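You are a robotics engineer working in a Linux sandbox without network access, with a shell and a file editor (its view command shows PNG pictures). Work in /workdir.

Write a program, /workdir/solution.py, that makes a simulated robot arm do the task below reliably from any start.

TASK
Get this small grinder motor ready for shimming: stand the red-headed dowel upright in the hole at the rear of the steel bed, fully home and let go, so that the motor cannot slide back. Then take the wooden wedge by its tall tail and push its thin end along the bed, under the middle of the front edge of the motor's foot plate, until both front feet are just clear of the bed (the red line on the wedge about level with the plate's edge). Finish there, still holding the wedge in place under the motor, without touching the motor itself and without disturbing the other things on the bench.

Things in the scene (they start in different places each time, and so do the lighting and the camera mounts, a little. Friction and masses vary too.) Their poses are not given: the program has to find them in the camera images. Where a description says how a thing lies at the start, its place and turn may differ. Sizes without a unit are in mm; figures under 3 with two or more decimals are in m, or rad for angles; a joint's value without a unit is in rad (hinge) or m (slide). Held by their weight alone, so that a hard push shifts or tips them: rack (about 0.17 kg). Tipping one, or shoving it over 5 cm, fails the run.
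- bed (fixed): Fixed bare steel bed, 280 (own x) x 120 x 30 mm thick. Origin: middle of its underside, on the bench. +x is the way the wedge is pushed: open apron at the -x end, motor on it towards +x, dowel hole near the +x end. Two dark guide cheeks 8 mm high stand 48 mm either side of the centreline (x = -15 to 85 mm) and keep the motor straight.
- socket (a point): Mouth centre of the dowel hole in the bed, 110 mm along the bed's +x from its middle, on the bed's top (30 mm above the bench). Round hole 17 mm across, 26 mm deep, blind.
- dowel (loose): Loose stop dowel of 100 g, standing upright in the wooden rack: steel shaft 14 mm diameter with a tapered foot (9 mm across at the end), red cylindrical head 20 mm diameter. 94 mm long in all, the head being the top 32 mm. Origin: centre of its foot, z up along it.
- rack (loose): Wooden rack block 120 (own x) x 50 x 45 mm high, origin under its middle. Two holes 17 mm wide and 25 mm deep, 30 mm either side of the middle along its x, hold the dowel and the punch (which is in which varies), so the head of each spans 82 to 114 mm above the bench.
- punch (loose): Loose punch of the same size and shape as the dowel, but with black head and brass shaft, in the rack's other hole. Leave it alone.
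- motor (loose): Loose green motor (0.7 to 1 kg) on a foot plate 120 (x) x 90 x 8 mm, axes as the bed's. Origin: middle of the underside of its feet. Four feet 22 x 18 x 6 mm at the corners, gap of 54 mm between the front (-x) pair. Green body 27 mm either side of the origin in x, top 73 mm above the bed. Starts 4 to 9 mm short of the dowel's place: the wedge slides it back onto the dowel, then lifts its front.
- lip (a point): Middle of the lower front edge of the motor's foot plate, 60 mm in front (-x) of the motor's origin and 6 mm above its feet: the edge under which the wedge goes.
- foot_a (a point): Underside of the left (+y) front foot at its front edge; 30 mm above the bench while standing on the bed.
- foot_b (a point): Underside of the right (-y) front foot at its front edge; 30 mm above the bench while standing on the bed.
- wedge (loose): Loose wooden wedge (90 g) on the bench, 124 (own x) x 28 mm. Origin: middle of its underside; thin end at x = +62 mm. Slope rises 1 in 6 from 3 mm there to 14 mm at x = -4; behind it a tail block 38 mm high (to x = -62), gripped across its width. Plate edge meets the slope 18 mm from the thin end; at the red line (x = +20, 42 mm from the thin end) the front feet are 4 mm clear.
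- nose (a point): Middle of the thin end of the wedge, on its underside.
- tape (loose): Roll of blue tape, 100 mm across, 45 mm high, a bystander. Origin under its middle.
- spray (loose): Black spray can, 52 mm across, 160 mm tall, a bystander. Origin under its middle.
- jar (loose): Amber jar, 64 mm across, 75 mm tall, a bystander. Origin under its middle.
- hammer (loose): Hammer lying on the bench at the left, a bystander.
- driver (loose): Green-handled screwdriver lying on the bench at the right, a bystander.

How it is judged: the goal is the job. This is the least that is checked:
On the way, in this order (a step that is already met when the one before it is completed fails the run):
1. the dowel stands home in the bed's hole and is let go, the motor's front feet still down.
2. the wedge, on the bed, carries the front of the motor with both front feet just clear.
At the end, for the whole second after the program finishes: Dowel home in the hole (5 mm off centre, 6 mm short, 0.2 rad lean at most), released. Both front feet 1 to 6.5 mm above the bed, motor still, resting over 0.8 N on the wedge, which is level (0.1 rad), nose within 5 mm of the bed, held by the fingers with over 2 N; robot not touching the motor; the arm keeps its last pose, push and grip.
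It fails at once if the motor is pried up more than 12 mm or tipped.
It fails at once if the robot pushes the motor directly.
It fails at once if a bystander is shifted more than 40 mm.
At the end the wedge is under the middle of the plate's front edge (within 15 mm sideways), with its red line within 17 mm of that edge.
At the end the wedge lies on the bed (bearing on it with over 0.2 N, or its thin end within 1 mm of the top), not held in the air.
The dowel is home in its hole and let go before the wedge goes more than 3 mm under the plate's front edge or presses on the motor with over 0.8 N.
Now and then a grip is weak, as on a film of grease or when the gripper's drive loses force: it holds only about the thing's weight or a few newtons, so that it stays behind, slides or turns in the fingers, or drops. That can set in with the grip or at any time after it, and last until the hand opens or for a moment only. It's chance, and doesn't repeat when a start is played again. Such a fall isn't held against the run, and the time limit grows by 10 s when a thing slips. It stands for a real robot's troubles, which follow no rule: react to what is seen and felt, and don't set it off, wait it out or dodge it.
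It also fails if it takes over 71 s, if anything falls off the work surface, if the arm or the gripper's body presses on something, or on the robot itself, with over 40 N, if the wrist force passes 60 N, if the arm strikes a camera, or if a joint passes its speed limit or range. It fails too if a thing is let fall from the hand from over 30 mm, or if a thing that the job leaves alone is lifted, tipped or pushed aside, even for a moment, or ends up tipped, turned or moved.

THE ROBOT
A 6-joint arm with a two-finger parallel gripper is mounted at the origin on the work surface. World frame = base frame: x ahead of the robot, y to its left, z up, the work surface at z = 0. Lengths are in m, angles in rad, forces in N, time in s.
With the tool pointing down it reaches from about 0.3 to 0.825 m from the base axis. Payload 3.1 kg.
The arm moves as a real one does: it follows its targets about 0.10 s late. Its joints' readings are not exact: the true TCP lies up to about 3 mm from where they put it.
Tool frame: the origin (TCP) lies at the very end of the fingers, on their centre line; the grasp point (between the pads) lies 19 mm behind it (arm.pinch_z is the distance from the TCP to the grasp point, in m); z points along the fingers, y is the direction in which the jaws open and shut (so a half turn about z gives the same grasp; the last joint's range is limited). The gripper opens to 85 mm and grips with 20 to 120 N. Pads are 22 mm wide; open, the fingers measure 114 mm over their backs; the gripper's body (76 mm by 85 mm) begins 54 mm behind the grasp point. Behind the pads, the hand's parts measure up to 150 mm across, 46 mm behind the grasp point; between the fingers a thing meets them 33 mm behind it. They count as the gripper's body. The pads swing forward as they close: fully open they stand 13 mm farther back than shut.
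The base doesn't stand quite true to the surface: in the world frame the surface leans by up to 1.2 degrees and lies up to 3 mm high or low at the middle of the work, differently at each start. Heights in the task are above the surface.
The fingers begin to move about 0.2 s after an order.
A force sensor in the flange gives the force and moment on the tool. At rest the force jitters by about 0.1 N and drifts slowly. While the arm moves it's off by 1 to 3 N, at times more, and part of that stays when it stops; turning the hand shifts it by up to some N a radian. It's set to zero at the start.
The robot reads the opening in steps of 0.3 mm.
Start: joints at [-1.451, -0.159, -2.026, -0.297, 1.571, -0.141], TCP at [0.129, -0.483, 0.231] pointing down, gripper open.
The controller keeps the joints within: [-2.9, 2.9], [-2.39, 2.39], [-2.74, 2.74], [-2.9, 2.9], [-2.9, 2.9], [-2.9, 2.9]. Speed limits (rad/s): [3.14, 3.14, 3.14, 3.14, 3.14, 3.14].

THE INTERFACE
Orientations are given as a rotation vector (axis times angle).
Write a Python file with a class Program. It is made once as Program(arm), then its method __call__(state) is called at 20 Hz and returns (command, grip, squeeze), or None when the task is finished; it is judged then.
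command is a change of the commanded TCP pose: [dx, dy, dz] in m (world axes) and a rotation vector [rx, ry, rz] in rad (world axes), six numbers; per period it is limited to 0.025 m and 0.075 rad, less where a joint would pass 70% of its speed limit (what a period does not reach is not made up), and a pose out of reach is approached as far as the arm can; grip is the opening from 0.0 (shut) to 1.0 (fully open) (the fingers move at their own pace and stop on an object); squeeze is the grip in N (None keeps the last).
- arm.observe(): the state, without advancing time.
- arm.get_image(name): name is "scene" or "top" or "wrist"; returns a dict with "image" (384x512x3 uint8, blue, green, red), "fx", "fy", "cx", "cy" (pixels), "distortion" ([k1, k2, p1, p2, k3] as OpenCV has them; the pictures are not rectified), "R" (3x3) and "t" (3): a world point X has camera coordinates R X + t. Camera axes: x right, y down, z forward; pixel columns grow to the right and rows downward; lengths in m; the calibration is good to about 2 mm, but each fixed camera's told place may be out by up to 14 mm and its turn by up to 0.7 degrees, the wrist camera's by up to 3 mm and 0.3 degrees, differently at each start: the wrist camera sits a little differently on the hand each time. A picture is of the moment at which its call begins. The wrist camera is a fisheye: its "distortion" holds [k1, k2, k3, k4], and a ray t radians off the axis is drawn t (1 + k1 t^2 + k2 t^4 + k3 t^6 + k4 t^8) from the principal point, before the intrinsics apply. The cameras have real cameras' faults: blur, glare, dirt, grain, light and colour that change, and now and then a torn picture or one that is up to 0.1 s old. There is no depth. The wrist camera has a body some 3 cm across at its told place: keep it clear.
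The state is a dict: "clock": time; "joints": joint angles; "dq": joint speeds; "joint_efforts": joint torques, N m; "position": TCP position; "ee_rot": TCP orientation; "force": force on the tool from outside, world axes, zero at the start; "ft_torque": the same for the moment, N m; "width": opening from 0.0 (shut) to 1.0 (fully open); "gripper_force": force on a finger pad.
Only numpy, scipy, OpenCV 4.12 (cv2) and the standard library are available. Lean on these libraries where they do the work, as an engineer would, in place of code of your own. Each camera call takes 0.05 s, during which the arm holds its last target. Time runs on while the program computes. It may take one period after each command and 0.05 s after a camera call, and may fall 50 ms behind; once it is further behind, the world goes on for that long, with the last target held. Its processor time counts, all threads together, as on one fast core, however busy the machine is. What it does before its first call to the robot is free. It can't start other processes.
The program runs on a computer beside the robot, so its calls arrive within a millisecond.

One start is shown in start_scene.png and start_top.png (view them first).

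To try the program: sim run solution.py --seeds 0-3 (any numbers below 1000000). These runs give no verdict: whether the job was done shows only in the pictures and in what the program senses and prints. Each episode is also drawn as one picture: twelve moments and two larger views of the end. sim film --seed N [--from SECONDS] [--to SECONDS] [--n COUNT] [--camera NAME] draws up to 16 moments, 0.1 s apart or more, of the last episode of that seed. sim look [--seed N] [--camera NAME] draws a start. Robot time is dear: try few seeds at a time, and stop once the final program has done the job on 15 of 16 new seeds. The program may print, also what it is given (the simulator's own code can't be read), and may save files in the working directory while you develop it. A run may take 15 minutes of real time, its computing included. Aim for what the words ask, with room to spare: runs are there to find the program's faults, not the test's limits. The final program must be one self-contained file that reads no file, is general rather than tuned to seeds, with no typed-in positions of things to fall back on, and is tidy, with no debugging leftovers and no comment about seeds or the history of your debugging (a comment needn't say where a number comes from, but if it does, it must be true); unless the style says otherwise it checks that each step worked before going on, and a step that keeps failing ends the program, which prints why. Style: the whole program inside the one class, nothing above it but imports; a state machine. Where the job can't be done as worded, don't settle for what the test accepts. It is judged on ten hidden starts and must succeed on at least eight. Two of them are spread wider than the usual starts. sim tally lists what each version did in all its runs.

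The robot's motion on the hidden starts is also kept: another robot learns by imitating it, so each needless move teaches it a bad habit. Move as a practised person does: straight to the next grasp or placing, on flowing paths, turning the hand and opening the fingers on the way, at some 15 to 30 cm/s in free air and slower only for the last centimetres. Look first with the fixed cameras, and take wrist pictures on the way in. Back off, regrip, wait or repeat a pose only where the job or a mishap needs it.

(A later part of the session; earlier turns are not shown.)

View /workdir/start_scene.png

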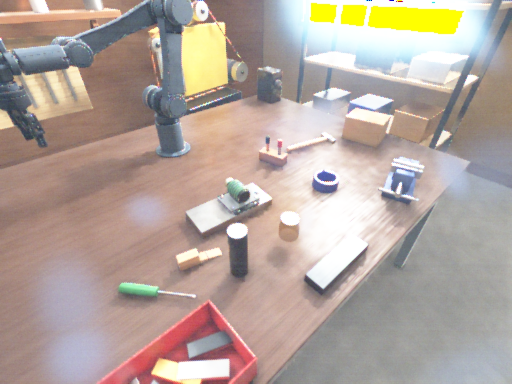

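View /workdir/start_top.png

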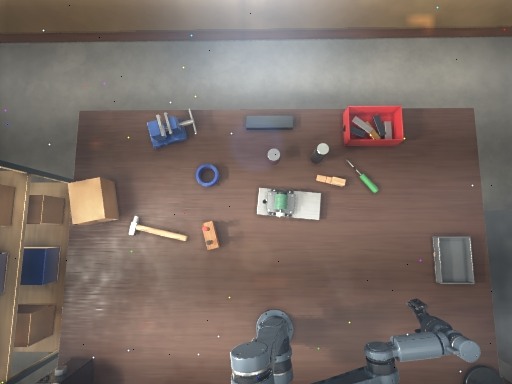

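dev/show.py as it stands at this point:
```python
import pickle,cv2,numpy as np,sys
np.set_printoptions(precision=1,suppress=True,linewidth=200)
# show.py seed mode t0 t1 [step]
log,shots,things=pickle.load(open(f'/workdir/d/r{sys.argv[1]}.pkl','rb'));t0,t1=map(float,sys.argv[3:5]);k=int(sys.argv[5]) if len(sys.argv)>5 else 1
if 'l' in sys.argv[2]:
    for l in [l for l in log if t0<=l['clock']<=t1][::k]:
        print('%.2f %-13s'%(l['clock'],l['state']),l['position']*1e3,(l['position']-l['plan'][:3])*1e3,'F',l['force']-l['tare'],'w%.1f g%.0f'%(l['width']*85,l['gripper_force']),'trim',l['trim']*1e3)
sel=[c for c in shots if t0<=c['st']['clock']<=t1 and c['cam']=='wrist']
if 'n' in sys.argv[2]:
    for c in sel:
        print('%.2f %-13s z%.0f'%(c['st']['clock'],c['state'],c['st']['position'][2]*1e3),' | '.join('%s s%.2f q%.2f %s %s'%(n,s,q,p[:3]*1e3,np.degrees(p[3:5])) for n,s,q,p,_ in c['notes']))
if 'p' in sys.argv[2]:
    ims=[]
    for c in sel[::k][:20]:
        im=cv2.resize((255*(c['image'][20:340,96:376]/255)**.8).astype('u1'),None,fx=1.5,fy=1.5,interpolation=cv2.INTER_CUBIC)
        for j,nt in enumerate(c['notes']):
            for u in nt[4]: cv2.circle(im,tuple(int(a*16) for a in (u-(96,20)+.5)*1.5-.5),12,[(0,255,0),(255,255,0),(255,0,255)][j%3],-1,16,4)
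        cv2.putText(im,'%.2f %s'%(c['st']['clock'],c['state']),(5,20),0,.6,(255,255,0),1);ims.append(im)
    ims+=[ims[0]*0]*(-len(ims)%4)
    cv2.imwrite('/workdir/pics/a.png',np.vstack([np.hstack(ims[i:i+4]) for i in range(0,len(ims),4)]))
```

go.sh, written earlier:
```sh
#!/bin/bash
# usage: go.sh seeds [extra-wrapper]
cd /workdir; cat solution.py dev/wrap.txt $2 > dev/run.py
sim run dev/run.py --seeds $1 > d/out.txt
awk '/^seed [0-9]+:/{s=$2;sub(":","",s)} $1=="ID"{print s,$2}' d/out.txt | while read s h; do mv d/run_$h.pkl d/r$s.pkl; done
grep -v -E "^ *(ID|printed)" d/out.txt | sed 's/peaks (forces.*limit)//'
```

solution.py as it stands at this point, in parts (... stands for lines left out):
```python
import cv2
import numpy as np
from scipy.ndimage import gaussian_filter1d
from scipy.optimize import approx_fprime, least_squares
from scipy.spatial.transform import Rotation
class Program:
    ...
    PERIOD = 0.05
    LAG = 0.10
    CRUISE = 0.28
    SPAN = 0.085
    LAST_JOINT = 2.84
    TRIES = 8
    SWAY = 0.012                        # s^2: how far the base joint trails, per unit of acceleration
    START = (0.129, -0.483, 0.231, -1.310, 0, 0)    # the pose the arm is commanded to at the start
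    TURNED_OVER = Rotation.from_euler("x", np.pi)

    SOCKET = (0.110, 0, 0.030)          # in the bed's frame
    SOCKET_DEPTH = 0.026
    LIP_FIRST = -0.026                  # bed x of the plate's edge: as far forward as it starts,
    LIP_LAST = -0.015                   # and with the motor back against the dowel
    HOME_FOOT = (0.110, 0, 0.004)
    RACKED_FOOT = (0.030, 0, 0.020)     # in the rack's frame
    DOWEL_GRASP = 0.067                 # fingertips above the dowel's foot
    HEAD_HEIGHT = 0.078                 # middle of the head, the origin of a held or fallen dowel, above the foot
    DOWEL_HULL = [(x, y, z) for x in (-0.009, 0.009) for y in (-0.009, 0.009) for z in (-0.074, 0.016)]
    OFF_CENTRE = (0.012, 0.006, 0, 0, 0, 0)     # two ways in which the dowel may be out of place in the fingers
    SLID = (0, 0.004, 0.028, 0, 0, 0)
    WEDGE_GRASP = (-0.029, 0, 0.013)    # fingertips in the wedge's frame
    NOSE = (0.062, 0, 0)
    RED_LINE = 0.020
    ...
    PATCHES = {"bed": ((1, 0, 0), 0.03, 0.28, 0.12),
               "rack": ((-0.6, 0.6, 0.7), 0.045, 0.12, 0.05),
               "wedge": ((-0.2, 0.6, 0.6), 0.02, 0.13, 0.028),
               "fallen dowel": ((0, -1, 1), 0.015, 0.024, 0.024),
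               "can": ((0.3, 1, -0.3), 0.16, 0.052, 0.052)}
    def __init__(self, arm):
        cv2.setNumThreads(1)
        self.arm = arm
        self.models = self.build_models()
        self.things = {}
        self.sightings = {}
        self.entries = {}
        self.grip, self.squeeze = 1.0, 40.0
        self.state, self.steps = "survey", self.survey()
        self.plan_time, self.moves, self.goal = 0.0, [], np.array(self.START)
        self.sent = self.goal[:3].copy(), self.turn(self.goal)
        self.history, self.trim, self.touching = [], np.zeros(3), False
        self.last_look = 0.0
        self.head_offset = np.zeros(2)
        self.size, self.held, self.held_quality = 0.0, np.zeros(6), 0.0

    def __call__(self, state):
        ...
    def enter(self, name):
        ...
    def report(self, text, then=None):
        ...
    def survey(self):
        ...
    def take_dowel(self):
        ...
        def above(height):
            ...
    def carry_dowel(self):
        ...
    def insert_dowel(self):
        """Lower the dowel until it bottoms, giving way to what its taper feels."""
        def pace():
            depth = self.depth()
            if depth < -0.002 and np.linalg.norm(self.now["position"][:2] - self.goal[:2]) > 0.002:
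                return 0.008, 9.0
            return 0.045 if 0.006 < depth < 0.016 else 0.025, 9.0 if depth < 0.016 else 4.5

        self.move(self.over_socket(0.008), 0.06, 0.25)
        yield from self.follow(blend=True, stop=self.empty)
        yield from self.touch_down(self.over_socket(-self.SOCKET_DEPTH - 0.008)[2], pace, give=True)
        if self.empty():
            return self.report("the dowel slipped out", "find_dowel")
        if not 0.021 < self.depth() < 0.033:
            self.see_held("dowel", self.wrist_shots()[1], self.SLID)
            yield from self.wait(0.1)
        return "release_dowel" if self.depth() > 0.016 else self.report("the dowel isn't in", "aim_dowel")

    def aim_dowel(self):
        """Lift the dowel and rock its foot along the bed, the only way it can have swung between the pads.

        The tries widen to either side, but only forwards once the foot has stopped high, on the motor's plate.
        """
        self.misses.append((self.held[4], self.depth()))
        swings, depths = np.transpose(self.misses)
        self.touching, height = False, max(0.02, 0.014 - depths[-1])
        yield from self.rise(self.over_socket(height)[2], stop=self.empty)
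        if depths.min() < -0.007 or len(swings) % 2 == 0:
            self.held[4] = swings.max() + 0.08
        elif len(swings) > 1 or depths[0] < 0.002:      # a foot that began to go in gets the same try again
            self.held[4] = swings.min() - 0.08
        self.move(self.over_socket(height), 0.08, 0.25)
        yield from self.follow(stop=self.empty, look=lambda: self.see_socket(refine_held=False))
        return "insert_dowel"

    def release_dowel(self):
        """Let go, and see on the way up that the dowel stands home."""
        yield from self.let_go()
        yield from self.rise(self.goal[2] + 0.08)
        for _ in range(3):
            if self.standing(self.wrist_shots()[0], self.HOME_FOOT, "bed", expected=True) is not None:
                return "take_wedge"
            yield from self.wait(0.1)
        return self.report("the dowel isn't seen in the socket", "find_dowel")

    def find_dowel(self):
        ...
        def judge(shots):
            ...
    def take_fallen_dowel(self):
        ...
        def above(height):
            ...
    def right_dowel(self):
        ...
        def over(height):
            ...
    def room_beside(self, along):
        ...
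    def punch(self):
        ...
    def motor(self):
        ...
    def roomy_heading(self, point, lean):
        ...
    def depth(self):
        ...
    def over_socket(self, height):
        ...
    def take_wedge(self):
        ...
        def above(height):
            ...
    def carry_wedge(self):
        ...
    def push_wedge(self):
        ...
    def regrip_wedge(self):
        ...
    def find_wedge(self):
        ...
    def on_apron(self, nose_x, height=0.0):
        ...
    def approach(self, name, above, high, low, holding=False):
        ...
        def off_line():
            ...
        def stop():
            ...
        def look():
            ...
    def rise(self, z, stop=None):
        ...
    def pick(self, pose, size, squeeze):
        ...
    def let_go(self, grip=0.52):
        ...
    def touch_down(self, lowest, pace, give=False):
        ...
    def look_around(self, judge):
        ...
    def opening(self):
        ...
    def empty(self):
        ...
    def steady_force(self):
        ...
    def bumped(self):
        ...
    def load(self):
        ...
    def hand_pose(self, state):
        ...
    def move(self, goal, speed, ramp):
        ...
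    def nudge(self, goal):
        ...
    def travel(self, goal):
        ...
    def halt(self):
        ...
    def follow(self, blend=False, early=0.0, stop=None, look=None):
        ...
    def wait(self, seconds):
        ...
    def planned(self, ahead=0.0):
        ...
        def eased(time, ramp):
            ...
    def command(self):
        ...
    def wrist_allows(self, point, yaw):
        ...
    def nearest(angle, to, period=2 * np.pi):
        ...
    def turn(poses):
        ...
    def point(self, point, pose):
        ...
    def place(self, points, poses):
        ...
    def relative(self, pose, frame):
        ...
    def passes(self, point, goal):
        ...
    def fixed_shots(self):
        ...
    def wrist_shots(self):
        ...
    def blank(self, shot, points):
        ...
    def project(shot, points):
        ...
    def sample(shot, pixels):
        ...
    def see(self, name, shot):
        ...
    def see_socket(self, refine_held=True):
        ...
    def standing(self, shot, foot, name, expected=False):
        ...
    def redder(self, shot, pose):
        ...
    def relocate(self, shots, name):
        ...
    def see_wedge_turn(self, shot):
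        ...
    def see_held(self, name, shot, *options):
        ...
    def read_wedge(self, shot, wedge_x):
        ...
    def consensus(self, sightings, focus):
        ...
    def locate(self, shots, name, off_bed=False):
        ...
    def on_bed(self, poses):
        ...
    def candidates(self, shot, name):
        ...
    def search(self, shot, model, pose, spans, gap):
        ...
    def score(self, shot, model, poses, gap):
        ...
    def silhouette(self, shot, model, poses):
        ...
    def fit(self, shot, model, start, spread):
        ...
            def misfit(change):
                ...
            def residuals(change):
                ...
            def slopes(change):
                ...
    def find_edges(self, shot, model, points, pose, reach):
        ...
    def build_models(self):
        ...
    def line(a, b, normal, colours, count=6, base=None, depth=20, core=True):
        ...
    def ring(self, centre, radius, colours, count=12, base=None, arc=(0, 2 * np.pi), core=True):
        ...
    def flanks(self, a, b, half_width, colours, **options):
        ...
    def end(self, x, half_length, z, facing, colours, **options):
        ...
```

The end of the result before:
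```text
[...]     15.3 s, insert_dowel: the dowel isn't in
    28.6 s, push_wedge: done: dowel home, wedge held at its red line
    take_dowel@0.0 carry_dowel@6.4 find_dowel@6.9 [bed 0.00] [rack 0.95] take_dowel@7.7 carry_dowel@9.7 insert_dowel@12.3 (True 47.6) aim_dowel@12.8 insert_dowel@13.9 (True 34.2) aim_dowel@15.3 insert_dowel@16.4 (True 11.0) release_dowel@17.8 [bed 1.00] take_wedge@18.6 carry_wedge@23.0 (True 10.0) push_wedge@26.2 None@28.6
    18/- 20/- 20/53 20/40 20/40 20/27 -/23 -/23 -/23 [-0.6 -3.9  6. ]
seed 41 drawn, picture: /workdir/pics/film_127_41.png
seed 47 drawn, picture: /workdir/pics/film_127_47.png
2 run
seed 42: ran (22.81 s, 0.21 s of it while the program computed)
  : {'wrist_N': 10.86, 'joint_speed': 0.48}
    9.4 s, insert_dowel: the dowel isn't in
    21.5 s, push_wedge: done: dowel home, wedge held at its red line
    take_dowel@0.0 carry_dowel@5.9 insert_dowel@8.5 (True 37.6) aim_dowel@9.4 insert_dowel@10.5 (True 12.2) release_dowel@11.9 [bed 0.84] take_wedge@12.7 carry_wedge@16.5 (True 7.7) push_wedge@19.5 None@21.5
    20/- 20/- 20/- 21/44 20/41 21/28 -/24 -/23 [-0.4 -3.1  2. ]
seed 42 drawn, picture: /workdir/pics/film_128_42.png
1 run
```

```bash
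cd /workdir && cat dev/i2.txt; dev/go.sh 3,5 dev/i2.txt; dev/go.sh 22 dev/i1.txt
```

```bash
cd /workdir && grep -n "print(" solution.py; awk 'length>120{print FILENAME": "FNR": "length}' solution.py; python3 - <<'E'
import re
s=open('solution.py').read()
for n in set(re.findall(r'def (\w+)',s))|set(re.findall(r'^    ([A-Z_]+) =',s,re.M))|set(re.findall(r'self\.(\w+)',s)):
    if len(re.findall(r'\b'+n+r'\b',s))<2: print('once',n)
E
python3 -m pyflakes solution.py 2>&1 | head; wc -l solution.py
```

```text

Logged=Program
class Program(Logged):
    todo=[('carry_dowel',1.2,.25,.28)]
    def __call__(s,st):
        r=Logged.__call__(s,st)
        if not hasattr(s,'t0'): s.t0={}
        s.t0.setdefault(s.state,st['clock'])
        for state,delay,dur,g in s.todo:
            if r is not None and state in s.t0 and 0<=st['clock']-s.t0[state]-delay<dur: r=(r[0],g,r[2])
        return r

seed 3: ran (32.4 s, 0.4 s of it while the program computed)
  : {'wrist_N': 25.3, 'joint_speed': 0.53}
    7.8 s, carry_dowel: the dowel slipped out
    locate fallen dowel 1 0.57 [0.575 0.137 0.    1.719 0.    0.   ]
    8.6 s, find_dowel: the dowel lies on its side
    31.1 s, push_wedge: done: dowel home, wedge held at its red line
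    take_dowel@0.0 carry_dowel@6.0 find_dowel@7.8 [bed 0.21] [rack 0.04] take_fallen_dowel@8.6 (True 9.0) right_dowel@12.0 (True 9.1) carry_dowel@17.4 insert_dowel@20.6 (True 9.3) release_dowel@22.1 [bed 1.00] take_wedge@22.9 carry_wedge@26.6 (True 10.4) push_wedge@29.2 None@31.1
    20/- 20/- 20/54 20/43 20/40 20/27 -/24 [-0.5 -4.1  1.8]
seed 5: ran (42.34 s, 0.24 s of it while the program computed)
  : {'wrist_N': 14.97, 'joint_speed': 0.5}
    7.5 s, carry_dowel: the dowel slipped out
    locate fallen dowel 1 0.54 [0.551 0.146 0.    1.786 0.    0.   ]
    8.3 s, find_dowel: the dowel lies on its side
    22.5 s, insert_dowel: the dowel isn't in
    24.6 s, insert_dowel: the dowel isn't in
    26.7 s, insert_dowel: the dowel isn't in
    29.0 s, insert_dowel: the dowel isn't in
    31.4 s, insert_dowel: the dowel isn't in
    34.1 s, insert_dowel: the dowel isn't in
    36.7 s, insert_dowel: the dowel isn't in
    39.5 s, insert_dowel: the dowel isn't in
    41.0 s, aim_dowel: giving up: insert_dowel was tried 8 times
    take_dowel@0.0 carry_dowel@5.7 find_dowel@7.5 [bed 0.07] [rack 0.00] take_fallen_dowel@8.3 (True 9.9) right_dowel@12.2 (True 5.4) carry_dowel@17.7 insert_dowel@21.1 (True 36.4) aim_dowel@22.5 insert_dowel@23.6 (True 36.2) aim_dowel@24.6 insert_dowel@25.7 (True 33.8) aim_dowel@26.7 insert_dowel@27.8 (True 32.2) aim_dowel@29.0 insert_dowel@30.2 (True 33.0) aim_dowel@31.4 insert_dowel@32.7 (True 31.8) aim_dowel@34.1 insert_dowel@35.4 (True 32.3) aim_dowel@36.7 insert_dowel@38.0 (True 30.1) aim_dowel@39.5 insert_dowel@41.0
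     [ 0.8 -4.   0.9]
seed 3 drawn, picture: /workdir/pics/film_130_3.png
seed 5 drawn, picture: /workdir/pics/film_130_5.png
2 run
seed 22: ran (30.12 s, 0.27 s of it while the program computed)
  : {'wrist_N': 12.01, 'joint_speed': 0.45}
    6.9 s, carry_dowel: the dowel slipped out
    7.7 s, find_dowel: the dowel stands in the rack
    19.6 s, carry_wedge: the wedge slipped out
    locate wedge 1 0.64 [ 0.59  -0.247 -0.002  1.987  0.     0.   ]
    26.5 s, push_wedge: the wedge slides in the fingers
    28.8 s, push_wedge: done: dowel home, wedge held at its red line
    take_dowel@0.0 carry_dowel@6.1 find_dowel@6.9 [bed 0.14] [rack 1.00] take_dowel@7.7 carry_dowel@9.7 insert_dowel@12.6 (True 6.4) release_dowel@14.3 [bed 1.00] take_wedge@15.1 carry_wedge@18.8 (False 47.9) find_wedge@19.6 take_wedge@20.4 carry_wedge@22.4 (True 8.6) push_wedge@25.1 regrip_wedge@26.5 push_wedge@27.9 None@28.8
    20/- 20/- 20/54 20/40 20/37 8/- 20/37 20/33 -/25 -/22 [ 1.3 -3.3  2.9]
seed 22 drawn, picture: /workdir/pics/film_131_22.png
1 run
```

```text
87:        print(f"{self.now['clock']:.1f} s, {self.state}: {text}")
once __call__
once __init__
1016 solution.py
```

```bash
cd /workdir && python3 dev/show.py 5 np 17 26 1
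```

View /workdir/pics/a.png

```text
19.94 carry_dowel   z203 held dowel s0.54 q0.92 [-2.9 -1.7  5.4] [  0.  -25.4] | held dowel s0.56 q0.77 [-5.2  0.  -2.7] [  0.  -43.7] | bed top s0.47 q0.53 [665.7  35.4  -1.2] [82.6  0. ]
20.19 carry_dowel   z204 held dowel s0.48 q0.69 [-3.  -2.   5.4] [  0.  -43.7] | held dowel s0.47 q0.70 [-2.9 -2.2  5.9] [  0.  -43.7] | bed top s0.46 q0.50 [665.7  36.6  -2.9] [82.4  0. ]
20.44 carry_dowel   z204 held dowel s0.39 q0.59 [-3.3 -3.   5.4] [  0.  -43.7] | held dowel s0.39 q0.56 [-2.9 -4.   6.6] [  0.  -43.7] | bed top s0.47 q0.52 [665.8  35.9  -4.7] [82.1  0. ]
20.69 carry_dowel   z192 held dowel s0.39 q0.49 [-1.8 -7.   5.4] [  0.  -43.7] | held dowel s0.40 q0.35 [-2.9 -5.6  3.6] [  0.  -43.7] | bed top s0.44 q0.49 [665.7  33.4  -5.6] [82.  0.]
20.94 carry_dowel   z178 held dowel s0.37 q0.36 [-1.6 -6.5  5.4] [  0.  -43.7] | held dowel s0.40 q0.46 [-2.9 -5.1  2.6] [  0.  -43.7] | bed top s0.44 q0.57 [665.5  33.4  -4.5] [82.5  0. ]
22.34 insert_dowel  z100 held dowel s0.37 q0.72 [-2.9 -1.9  6. ] [  0.  -43.7]
22.84 aim_dowel     z99 bed top s0.35 q0.16 [655.8  52.6  -3.7] [77.7  0. ]
23.09 aim_dowel     z110 bed top s0.42 q0.38 [653.8  37.7  -1.8] [76.7  0. ]
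23.34 aim_dowel     z121 bed top s0.47 q0.38 [653.9  37.5  -1.8] [76.3  0. ]
24.49 insert_dowel  z100 held dowel s0.39 q0.38 [-2.9  1.   2.9] [  0.  -48.3]
24.99 aim_dowel     z100 bed top s0.44 q0.36 [654.4  36.5  -2.6] [76.5  0. ]
25.24 aim_dowel     z109 bed top s0.46 q0.36 [655.1  37.5  -1.5] [77.2  0. ]
25.49 aim_dowel     z120 bed top s0.46 q0.37 [654.1  38.   -1.2] [76.7  0. ]
```

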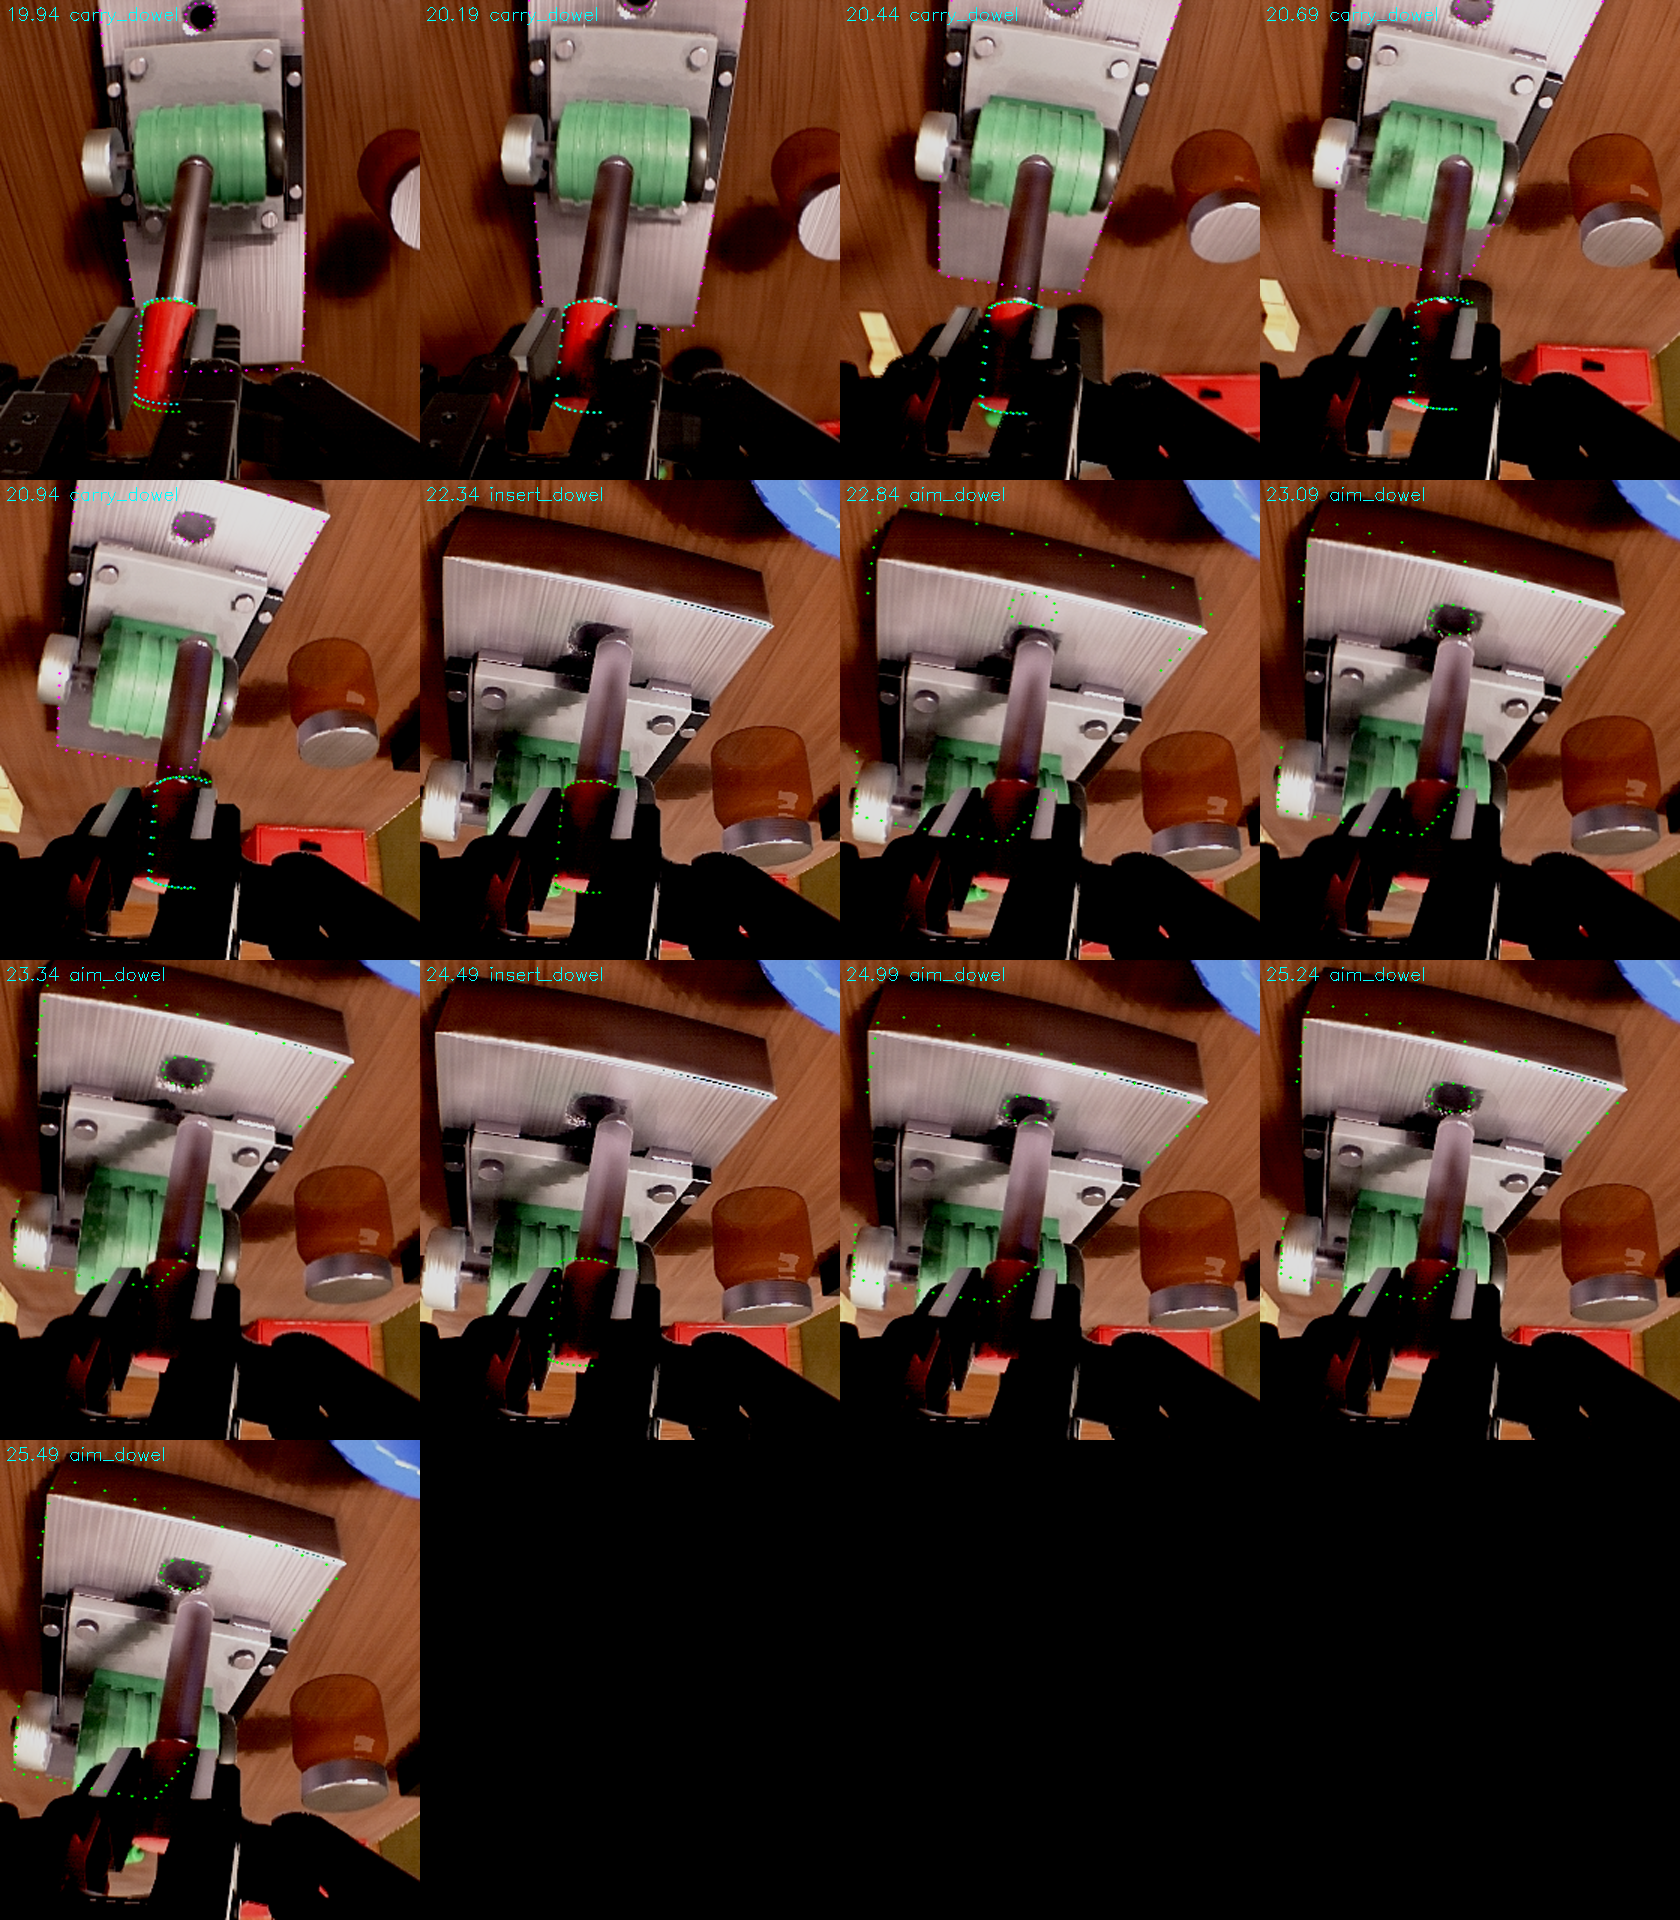

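```bash
cd /workdir && python3 - <<'E'
s=open('solution.py').read()
def rep(a,b):
    global s
    assert s.count(a)==1,(s.count(a),a)
    s=s.replace(a,b)
def cut(a,b,new=''):
    global s
    i=s.index(a);j=s.index(b,i);s=s[:i]+new+s[j:]
cut("    def aim_dowel(self)","    def release_dowel",'''    def aim_dowel(self):
        """Lift the dowel, which has most likely swung between the pads, and move its foot for another try."""
        self.misses.append((self.held[4], self.held[1], self.depth()))
        swings, sides, depths = np.transpose(self.misses)
        self.touching, height = False, max(0.02, 0.014 - depths[-1])
        yield from self.rise(self.over_socket(height)[2], stop=self.empty)
        if depths.min() < -0.007:       # it stopped high, so on the motor's plate, short of the socket
            self.held[4] = swings.max() + 0.08
        else:                           # only a foot that began to go in gets the same try again
            swing, side = self.AIMS[len(depths) - int(depths[0] > 0.002)]
            self.held[4], self.held[1] = swings[0] + swing, sides[0] + side
        self.move(self.over_socket(height), 0.08, 0.25)
        yield from self.follow(stop=self.empty, look=lambda: self.see_socket(refine_held=False))
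        return "insert_dowel"

''')
rep('''    RACKED_FOOT =''','''    # Swing and sideways shift of the held dowel that successive tries at the socket allow for.
    AIMS = ((0, 0), (-0.08, 0), (0.08, 0), (0, -0.005), (0, 0.005), (-0.16, 0), (0.16, 0), (-0.24, 0), (0.24, 0))
    RACKED_FOOT =''')
open('solution.py','w').write(s)
E
dev/go.sh 5 dev/i2.txt; dev/go.sh 49-51
```

```text
seed 5: ran (38.44 s, 0.29 s of it while the program computed)
  : {'wrist_N': 13.59, 'joint_speed': 0.5}
    7.5 s, carry_dowel: the dowel slipped out
    locate fallen dowel 1 0.56 [0.622 0.285 0.    3.683 0.    0.   ]
    8.3 s, find_dowel: the dowel lies on its side
    37.1 s, push_wedge: done: dowel home, wedge held at its red line
    take_dowel@0.0 carry_dowel@5.7 find_dowel@7.5 [bed 0.06] [rack 0.00] take_fallen_dowel@8.3 (True 13.8) right_dowel@15.0 (True 4.7) carry_dowel@22.1 insert_dowel@25.6 (True 10.1) release_dowel@27.1 [bed 1.00] take_wedge@27.9 carry_wedge@31.7 (True 12.2) push_wedge@35.1 None@37.1
    20/- 20/- 20/- 20/52 20/40 20/33 -/24 -/24 [-0.6 -2.6  1. ]
seed 5 drawn, picture: /workdir/pics/film_132_5.png
1 run
seed 49: ran (22.22 s, 0.32 s of it while the program computed)
  : {'wrist_N': 8.57, 'joint_speed': 0.37}
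    20.9 s, push_wedge: done: dowel home, wedge held at its red line
    take_dowel@0.0 carry_dowel@5.9 insert_dowel@9.0 (True 6.9) release_dowel@10.6 [bed 0.95] take_wedge@11.4 carry_wedge@15.6 (True 6.6) push_wedge@18.8 None@20.9
    20/- 20/- 20/- 20/44 20/41 20/29 -/24 -/22 [-0.  -3.1  0.8]
seed 50: ran (20.93 s, 0.38 s of it while the program computed)
  : {'wrist_N': 8.4, 'joint_speed': 0.5}
    19.6 s, push_wedge: done: dowel home, wedge held at its red line
    take_dowel@0.0 carry_dowel@6.3 insert_dowel@9.0 (True 4.8) release_dowel@10.8 [bed 0.95] take_wedge@11.6 carry_wedge@15.0 (True 5.9) push_wedge@17.7 None@19.6
    20/- 20/- 20/- 20/44 20/40 20/26 -/24 [ 0.3 -4.   2.2]
seed 51: ran (22.69 s, 0.19 s of it while the program computed)
  : {'wrist_N': 12.41, 'joint_speed': 0.48}
    21.4 s, push_wedge: done: dowel home, wedge held at its red line
    take_dowel@0.0 carry_dowel@6.2 insert_dowel@8.7 (True 3.0) release_dowel@10.5 [bed 0.90] take_wedge@11.3 carry_wedge@15.9 (True 8.6) push_wedge@19.3 None@21.4
    20/- 20/- 21/- 20/48 20/41 -/23 -/23 -/23 [-1.1 -3.1  2.7]
seed 49 drawn, picture: /workdir/pics/film_135_49.png
seed 50 drawn, picture: /workdir/pics/film_135_50.png
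seed 51 drawn, picture: /workdir/pics/film_135_51.png
3 run
```

```bash
cd /workdir && python3 - <<'E'
s=open('solution.py').read()
i=s.index("        self.arm = arm\n");j=s.index("    def __call__")
s=s[:i]+'''        self.arm, self.now = arm, None
        self.state, self.steps, self.entries = "survey", self.survey(), {}
        # What has been seen.
        self.models = self.build_models()
        self.things, self.sightings, self.last_look = {}, {}, 0.0
        self.head_offset = np.zeros(2)
        # The hand, and what it holds.
        self.grip, self.squeeze, self.tare = 1.0, 40.0, np.zeros(3)
        self.size, self.held, self.held_quality = 0.0, np.zeros(6), 0.0
        self.heading, self.misses = 0.0, []
        # The planned motion.
        self.plan_time, self.stroke_end, self.ramp = 0.0, 0.0, 0.0
        self.moves, self.goal = [], np.array(self.START)
        self.sent = self.goal[:3].copy(), self.turn(self.goal)
        self.history, self.trim, self.touching = [], np.zeros(3), False

'''+s[j:]
s=s.replace('''self.report("the dowel isn't in", "aim_dowel")''','''self.report("the dowel stopped short", "aim_dowel")''')
s=s.replace('''        return "release_dowel" if self.depth() > 0.016 else self.report("the dowel stopped short", "aim_dowel")
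''','''        if self.depth() < 0.016:
            return self.report("the dowel stopped short of home", "aim_dowel")
        return "release_dowel"
''')
open('solution.py','w').write(s)
E
awk 'length>120{print FNR": "length}' solution.py; sed -n 1,185p solution.py; sim run solution.py --seeds 100-107 | sed 's/peaks (forces.*limit)//'
```

```text
import cv2
import numpy as np
from scipy.ndimage import gaussian_filter1d
from scipy.optimize import approx_fprime, least_squares
from scipy.spatial.transform import Rotation


class Program:
    """Stands the stop dowel in the bed, then pushes the wedge under the motor and holds it there.

    A state machine: each state is a generator that yields once per control period and returns
    the name of the next state. A pose is (x, y, z, yaw, pitch, roll). The hand's frame is the
    tool frame turned over, so its z points up and its x towards the wrist camera.
    """

    PERIOD = 0.05
    LAG = 0.10
    CRUISE = 0.28
    SPAN = 0.085
    LAST_JOINT = 2.84
    TRIES = 8
    SWAY = 0.012                        # s^2: how far the base joint trails, per unit of acceleration
    START = (0.129, -0.483, 0.231, -1.310, 0, 0)    # the pose the arm is commanded to at the start
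    TURNED_OVER = Rotation.from_euler("x", np.pi)

    SOCKET = (0.110, 0, 0.030)          # in the bed's frame
    SOCKET_DEPTH = 0.026
    LIP_FIRST = -0.026                  # bed x of the plate's edge: as far forward as it starts,
    LIP_LAST = -0.015                   # and with the motor back against the dowel
    HOME_FOOT = (0.110, 0, 0.004)
    # Swing and sideways shift of the held dowel that successive tries at the socket allow for.
    AIMS = ((0, 0), (-0.08, 0), (0.08, 0), (0, -0.005), (0, 0.005), (-0.16, 0), (0.16, 0), (-0.24, 0), (0.24, 0))
    RACKED_FOOT = (0.030, 0, 0.020)     # in the rack's frame
    DOWEL_GRASP = 0.067                 # fingertips above the dowel's foot
    HEAD_HEIGHT = 0.078                 # middle of the head, the origin of a held or fallen dowel, above the foot
    DOWEL_HULL = [(x, y, z) for x in (-0.009, 0.009) for y in (-0.009, 0.009) for z in (-0.074, 0.016)]
    OFF_CENTRE = (0.012, 0.006, 0, 0, 0, 0)     # two ways in which the dowel may be out of place in the fingers
    SLID = (0, 0.004, 0.028, 0, 0, 0)
    WEDGE_GRASP = (-0.029, 0, 0.013)    # fingertips in the wedge's frame
    NOSE = (0.062, 0, 0)
    RED_LINE = 0.020

    # Colour weighting, height, length and width of the patch each thing makes in a fixed camera.
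    PATCHES = {"bed": ((1, 0, 0), 0.03, 0.28, 0.12),
               "rack": ((-0.6, 0.6, 0.7), 0.045, 0.12, 0.05),
               "wedge": ((-0.2, 0.6, 0.6), 0.02, 0.13, 0.028),
               "fallen dowel": ((0, -1, 1), 0.015, 0.024, 0.024),
               "can": ((0.3, 1, -0.3), 0.16, 0.052, 0.052)}

    def __init__(self, arm):
        cv2.setNumThreads(1)
        self.arm, self.now = arm, None
        self.state, self.steps, self.entries = "survey", self.survey(), {}
        # What has been seen.
        self.models = self.build_models()
        self.things, self.sightings, self.last_look = {}, {}, 0.0
        self.head_offset = np.zeros(2)
        # The hand, and what it holds.
        self.grip, self.squeeze, self.tare = 1.0, 40.0, np.zeros(3)
        self.size, self.held, self.held_quality = 0.0, np.zeros(6), 0.0
        self.heading, self.misses = 0.0, []
        # The planned motion.
        self.plan_time, self.stroke_end, self.ramp = 0.0, 0.0, 0.0
        self.moves, self.goal = [], np.array(self.START)
        self.sent = self.goal[:3].copy(), self.turn(self.goal)
        self.history, self.trim, self.touching = [], np.zeros(3), False

    def __call__(self, state):
        self.now = state
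        while True:
            try:
                next(self.steps)
                return self.command(), self.grip, self.squeeze
            except StopIteration as result:
                if not self.enter(result.value):
                    return None

    def enter(self, name):
        """Start the next state; False when the program is over."""
        if name is None:
            return False
        self.entries[name] = self.entries.get(name, 0) + 1
        if self.entries[name] > self.TRIES:
            self.report(f"giving up: {name} was tried {self.TRIES} times")
            return False
        self.state, self.steps = name, getattr(self, name)()
        return True

    def report(self, text, then=None):
        """Print what happened and pass on the state that follows from it (None ends the program)."""
        print(f"{self.now['clock']:.1f} s, {self.state}: {text}")
        return then

    # ------------------------------------------------------------------ states: the dowel

    def survey(self):
        """Find the things with the fixed cameras."""
        shots = self.fixed_shots()
        for name in ("bed", "rack", "wedge", "can"):
            score, self.things[name] = self.locate(shots, name, off_bed=name != "bed")
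            if score < 0.25 and name != "can":
                yield
                return self.report(f"can't see the {name}", "survey")
        return "take_dowel"

    def take_dowel(self):
        """Come down over the red head with the jaws across the rack, and grip it."""
        def above(height):
            rack = self.things["rack"]
            point = self.point(self.RACKED_FOOT, rack) + np.r_[self.head_offset, self.DOWEL_GRASP + height]
            return np.r_[point, self.nearest(rack[3], 0.4, np.pi), 0, 0]

        self.grip = 0.6
        if not (yield from self.approach("rack", above, 0.10, 0.05)):
            return self.report("the wrist camera doesn't find the rack")
        if not (yield from self.pick(above(0), 0.020, 30)):
            return self.report("missed the dowel", "find_dowel")
        axis = np.r_[self.head_offset, self.HEAD_HEIGHT]
        head = self.point(self.RACKED_FOOT, self.things["rack"]) + axis
        (x, _, z), (lean, _, _) = self.turn(self.goal).inv().apply([head - self.now["position"], axis])
        self.held = np.array([x, 0, z, 0, lean / self.HEAD_HEIGHT, 0])
        return "carry_dowel"

    def carry_dowel(self):
        """Lift the dowel clear and bring its foot over the socket, watching both."""
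        self.heading = self.roomy_heading(self.point(self.SOCKET, self.things["bed"]), -self.held[4])
        socket, self.misses = self.over_socket(0), []
        crowded = self.passes(self.punch(), socket) < 0.04 or self.passes(self.motor(), socket) < 0.062
        height = 0.105 if crowded or abs(self.held[4]) > 0.3 else 0.065
        yield from self.rise(self.over_socket(height)[2], stop=self.empty)
        found = yield from self.approach("bed", self.over_socket, height, 0.02, holding=True)
        if self.empty():
            return self.report("the dowel slipped out", "find_dowel")
        if not found:
            return self.report("the wrist camera doesn't find the socket")
        return "insert_dowel"

    def insert_dowel(self):
        """Lower the dowel until it bottoms, giving way to what its taper feels."""
        def pace():
            depth = self.depth()
            if depth < -0.002 and np.linalg.norm(self.now["position"][:2] - self.goal[:2]) > 0.002:
                return 0.008, 9.0
            return 0.045 if 0.006 < depth < 0.016 else 0.025, 9.0 if depth < 0.016 else 4.5

        self.move(self.over_socket(0.008), 0.06, 0.25)
        yield from self.follow(blend=True, stop=self.empty)
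        yield from self.touch_down(self.over_socket(-self.SOCKET_DEPTH - 0.008)[2], pace, give=True)
        if self.empty():
            return self.report("the dowel slipped out", "find_dowel")
        if not 0.021 < self.depth() < 0.033:
            self.see_held("dowel", self.wrist_shots()[1], self.SLID)
            yield from self.wait(0.1)
        if self.depth() < 0.016:
            return self.report("the dowel stopped short of home", "aim_dowel")
        return "release_dowel"

    def aim_dowel(self):
        """Lift the dowel, which has most likely swung between the pads, and move its foot for another try."""
        self.misses.append((self.held[4], self.held[1], self.depth()))
        swings, sides, depths = np.transpose(self.misses)
        self.touching, height = False, max(0.02, 0.014 - depths[-1])
        yield from self.rise(self.over_socket(height)[2], stop=self.empty)
        if depths.min() < -0.007:       # it stopped high, so on the motor's plate, short of the socket
            self.held[4] = swings.max() + 0.08
        else:                           # only a foot that began to go in gets the same try again
            swing, side = self.AIMS[len(depths) - int(depths[0] > 0.002)]
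            self.held[4], self.held[1] = swings[0] + swing, sides[0] + side
        self.move(self.over_socket(height), 0.08, 0.25)
        yield from self.follow(stop=self.empty, look=lambda: self.see_socket(refine_held=False))
        return "insert_dowel"

    def release_dowel(self):
        """Let go, and see on the way up that the dowel stands home."""
        yield from self.let_go()
        yield from self.rise(self.goal[2] + 0.08)
        for _ in range(3):
            if self.standing(self.wrist_shots()[0], self.HOME_FOOT, "bed", expected=True) is not None:
                return "take_wedge"
            yield from self.wait(0.1)
        return self.report("the dowel isn't seen in the socket", "find_dowel")

    def find_dowel(self):
        """See where the dowel went: into the socket, back into the rack, or onto its side."""
        def judge(shots):
seed 100: ran (21.5 s, 0.25 s of it while the program computed)
  : {'wrist_N': 9.88, 'joint_speed': 0.52}
  printed:
    20.2 s, push_wedge: done: dowel home, wedge held at its red line
seed 101: ran (20.1 s, 0.25 s of it while the program computed)
  : {'wrist_N': 13.03, 'joint_speed': 0.47}
  printed:
    18.8 s, push_wedge: done: dowel home, wedge held at its red line
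seed 102: ran (21.04 s, 0.24 s of it while the program computed)
  : {'wrist_N': 8.32, 'joint_speed': 0.47}
  printed:
    19.7 s, push_wedge: done: dowel home, wedge held at its red line
seed 103: ran (21.57 s, 0.27 s of it while the program computed)
  : {'wrist_N': 11.73, 'joint_speed': 0.45}
  printed:
    20.3 s, push_wedge: done: dowel home, wedge held at its red line
seed 104: ran (21.76 s, 0.21 s of it while the program computed)
  : {'wrist_N': 8.62, 'joint_speed': 0.44}
  printed:
    20.5 s, push_wedge: done: dowel home, wedge held at its red line
seed 105: ran (21.77 s, 0.22 s of it while the program computed)
  : {'wrist_N': 8.48, 'joint_speed': 0.5}
  printed:
    20.5 s, push_wedge: done: dowel home, wedge held at its red line
seed 106: ran (22.2 s, 0.2 s of it while the program computed)
  : {'wrist_N': 9.31, 'joint_speed': 0.44}
  printed:
    20.9 s, push_wedge: done: dowel home, wedge held at its red line
seed 107: ran (20.61 s, 0.31 s of it while the program computed)
  : {'wrist_N': 9.76, 'joint_speed': 0.47}
  printed:
    19.3 s, push_wedge: done: dowel home, wedge held at its red line
seed 100 drawn, picture: /workdir/pics/film_143_100.png
seed 101 drawn, picture: /workdir/pics/film_143_101.png
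seed 102 drawn, picture: /workdir/pics/film_143_102.png
seed 103 drawn, picture: /workdir/pics/film_143_103.png
seed 104 drawn, picture: /workdir/pics/film_143_104.png
seed 105 drawn, picture: /workdir/pics/film_143_105.png
seed 106 drawn, picture: /workdir/pics/film_143_106.png
seed 107 drawn, picture: /workdir/pics/film_143_107.png
8 run
```

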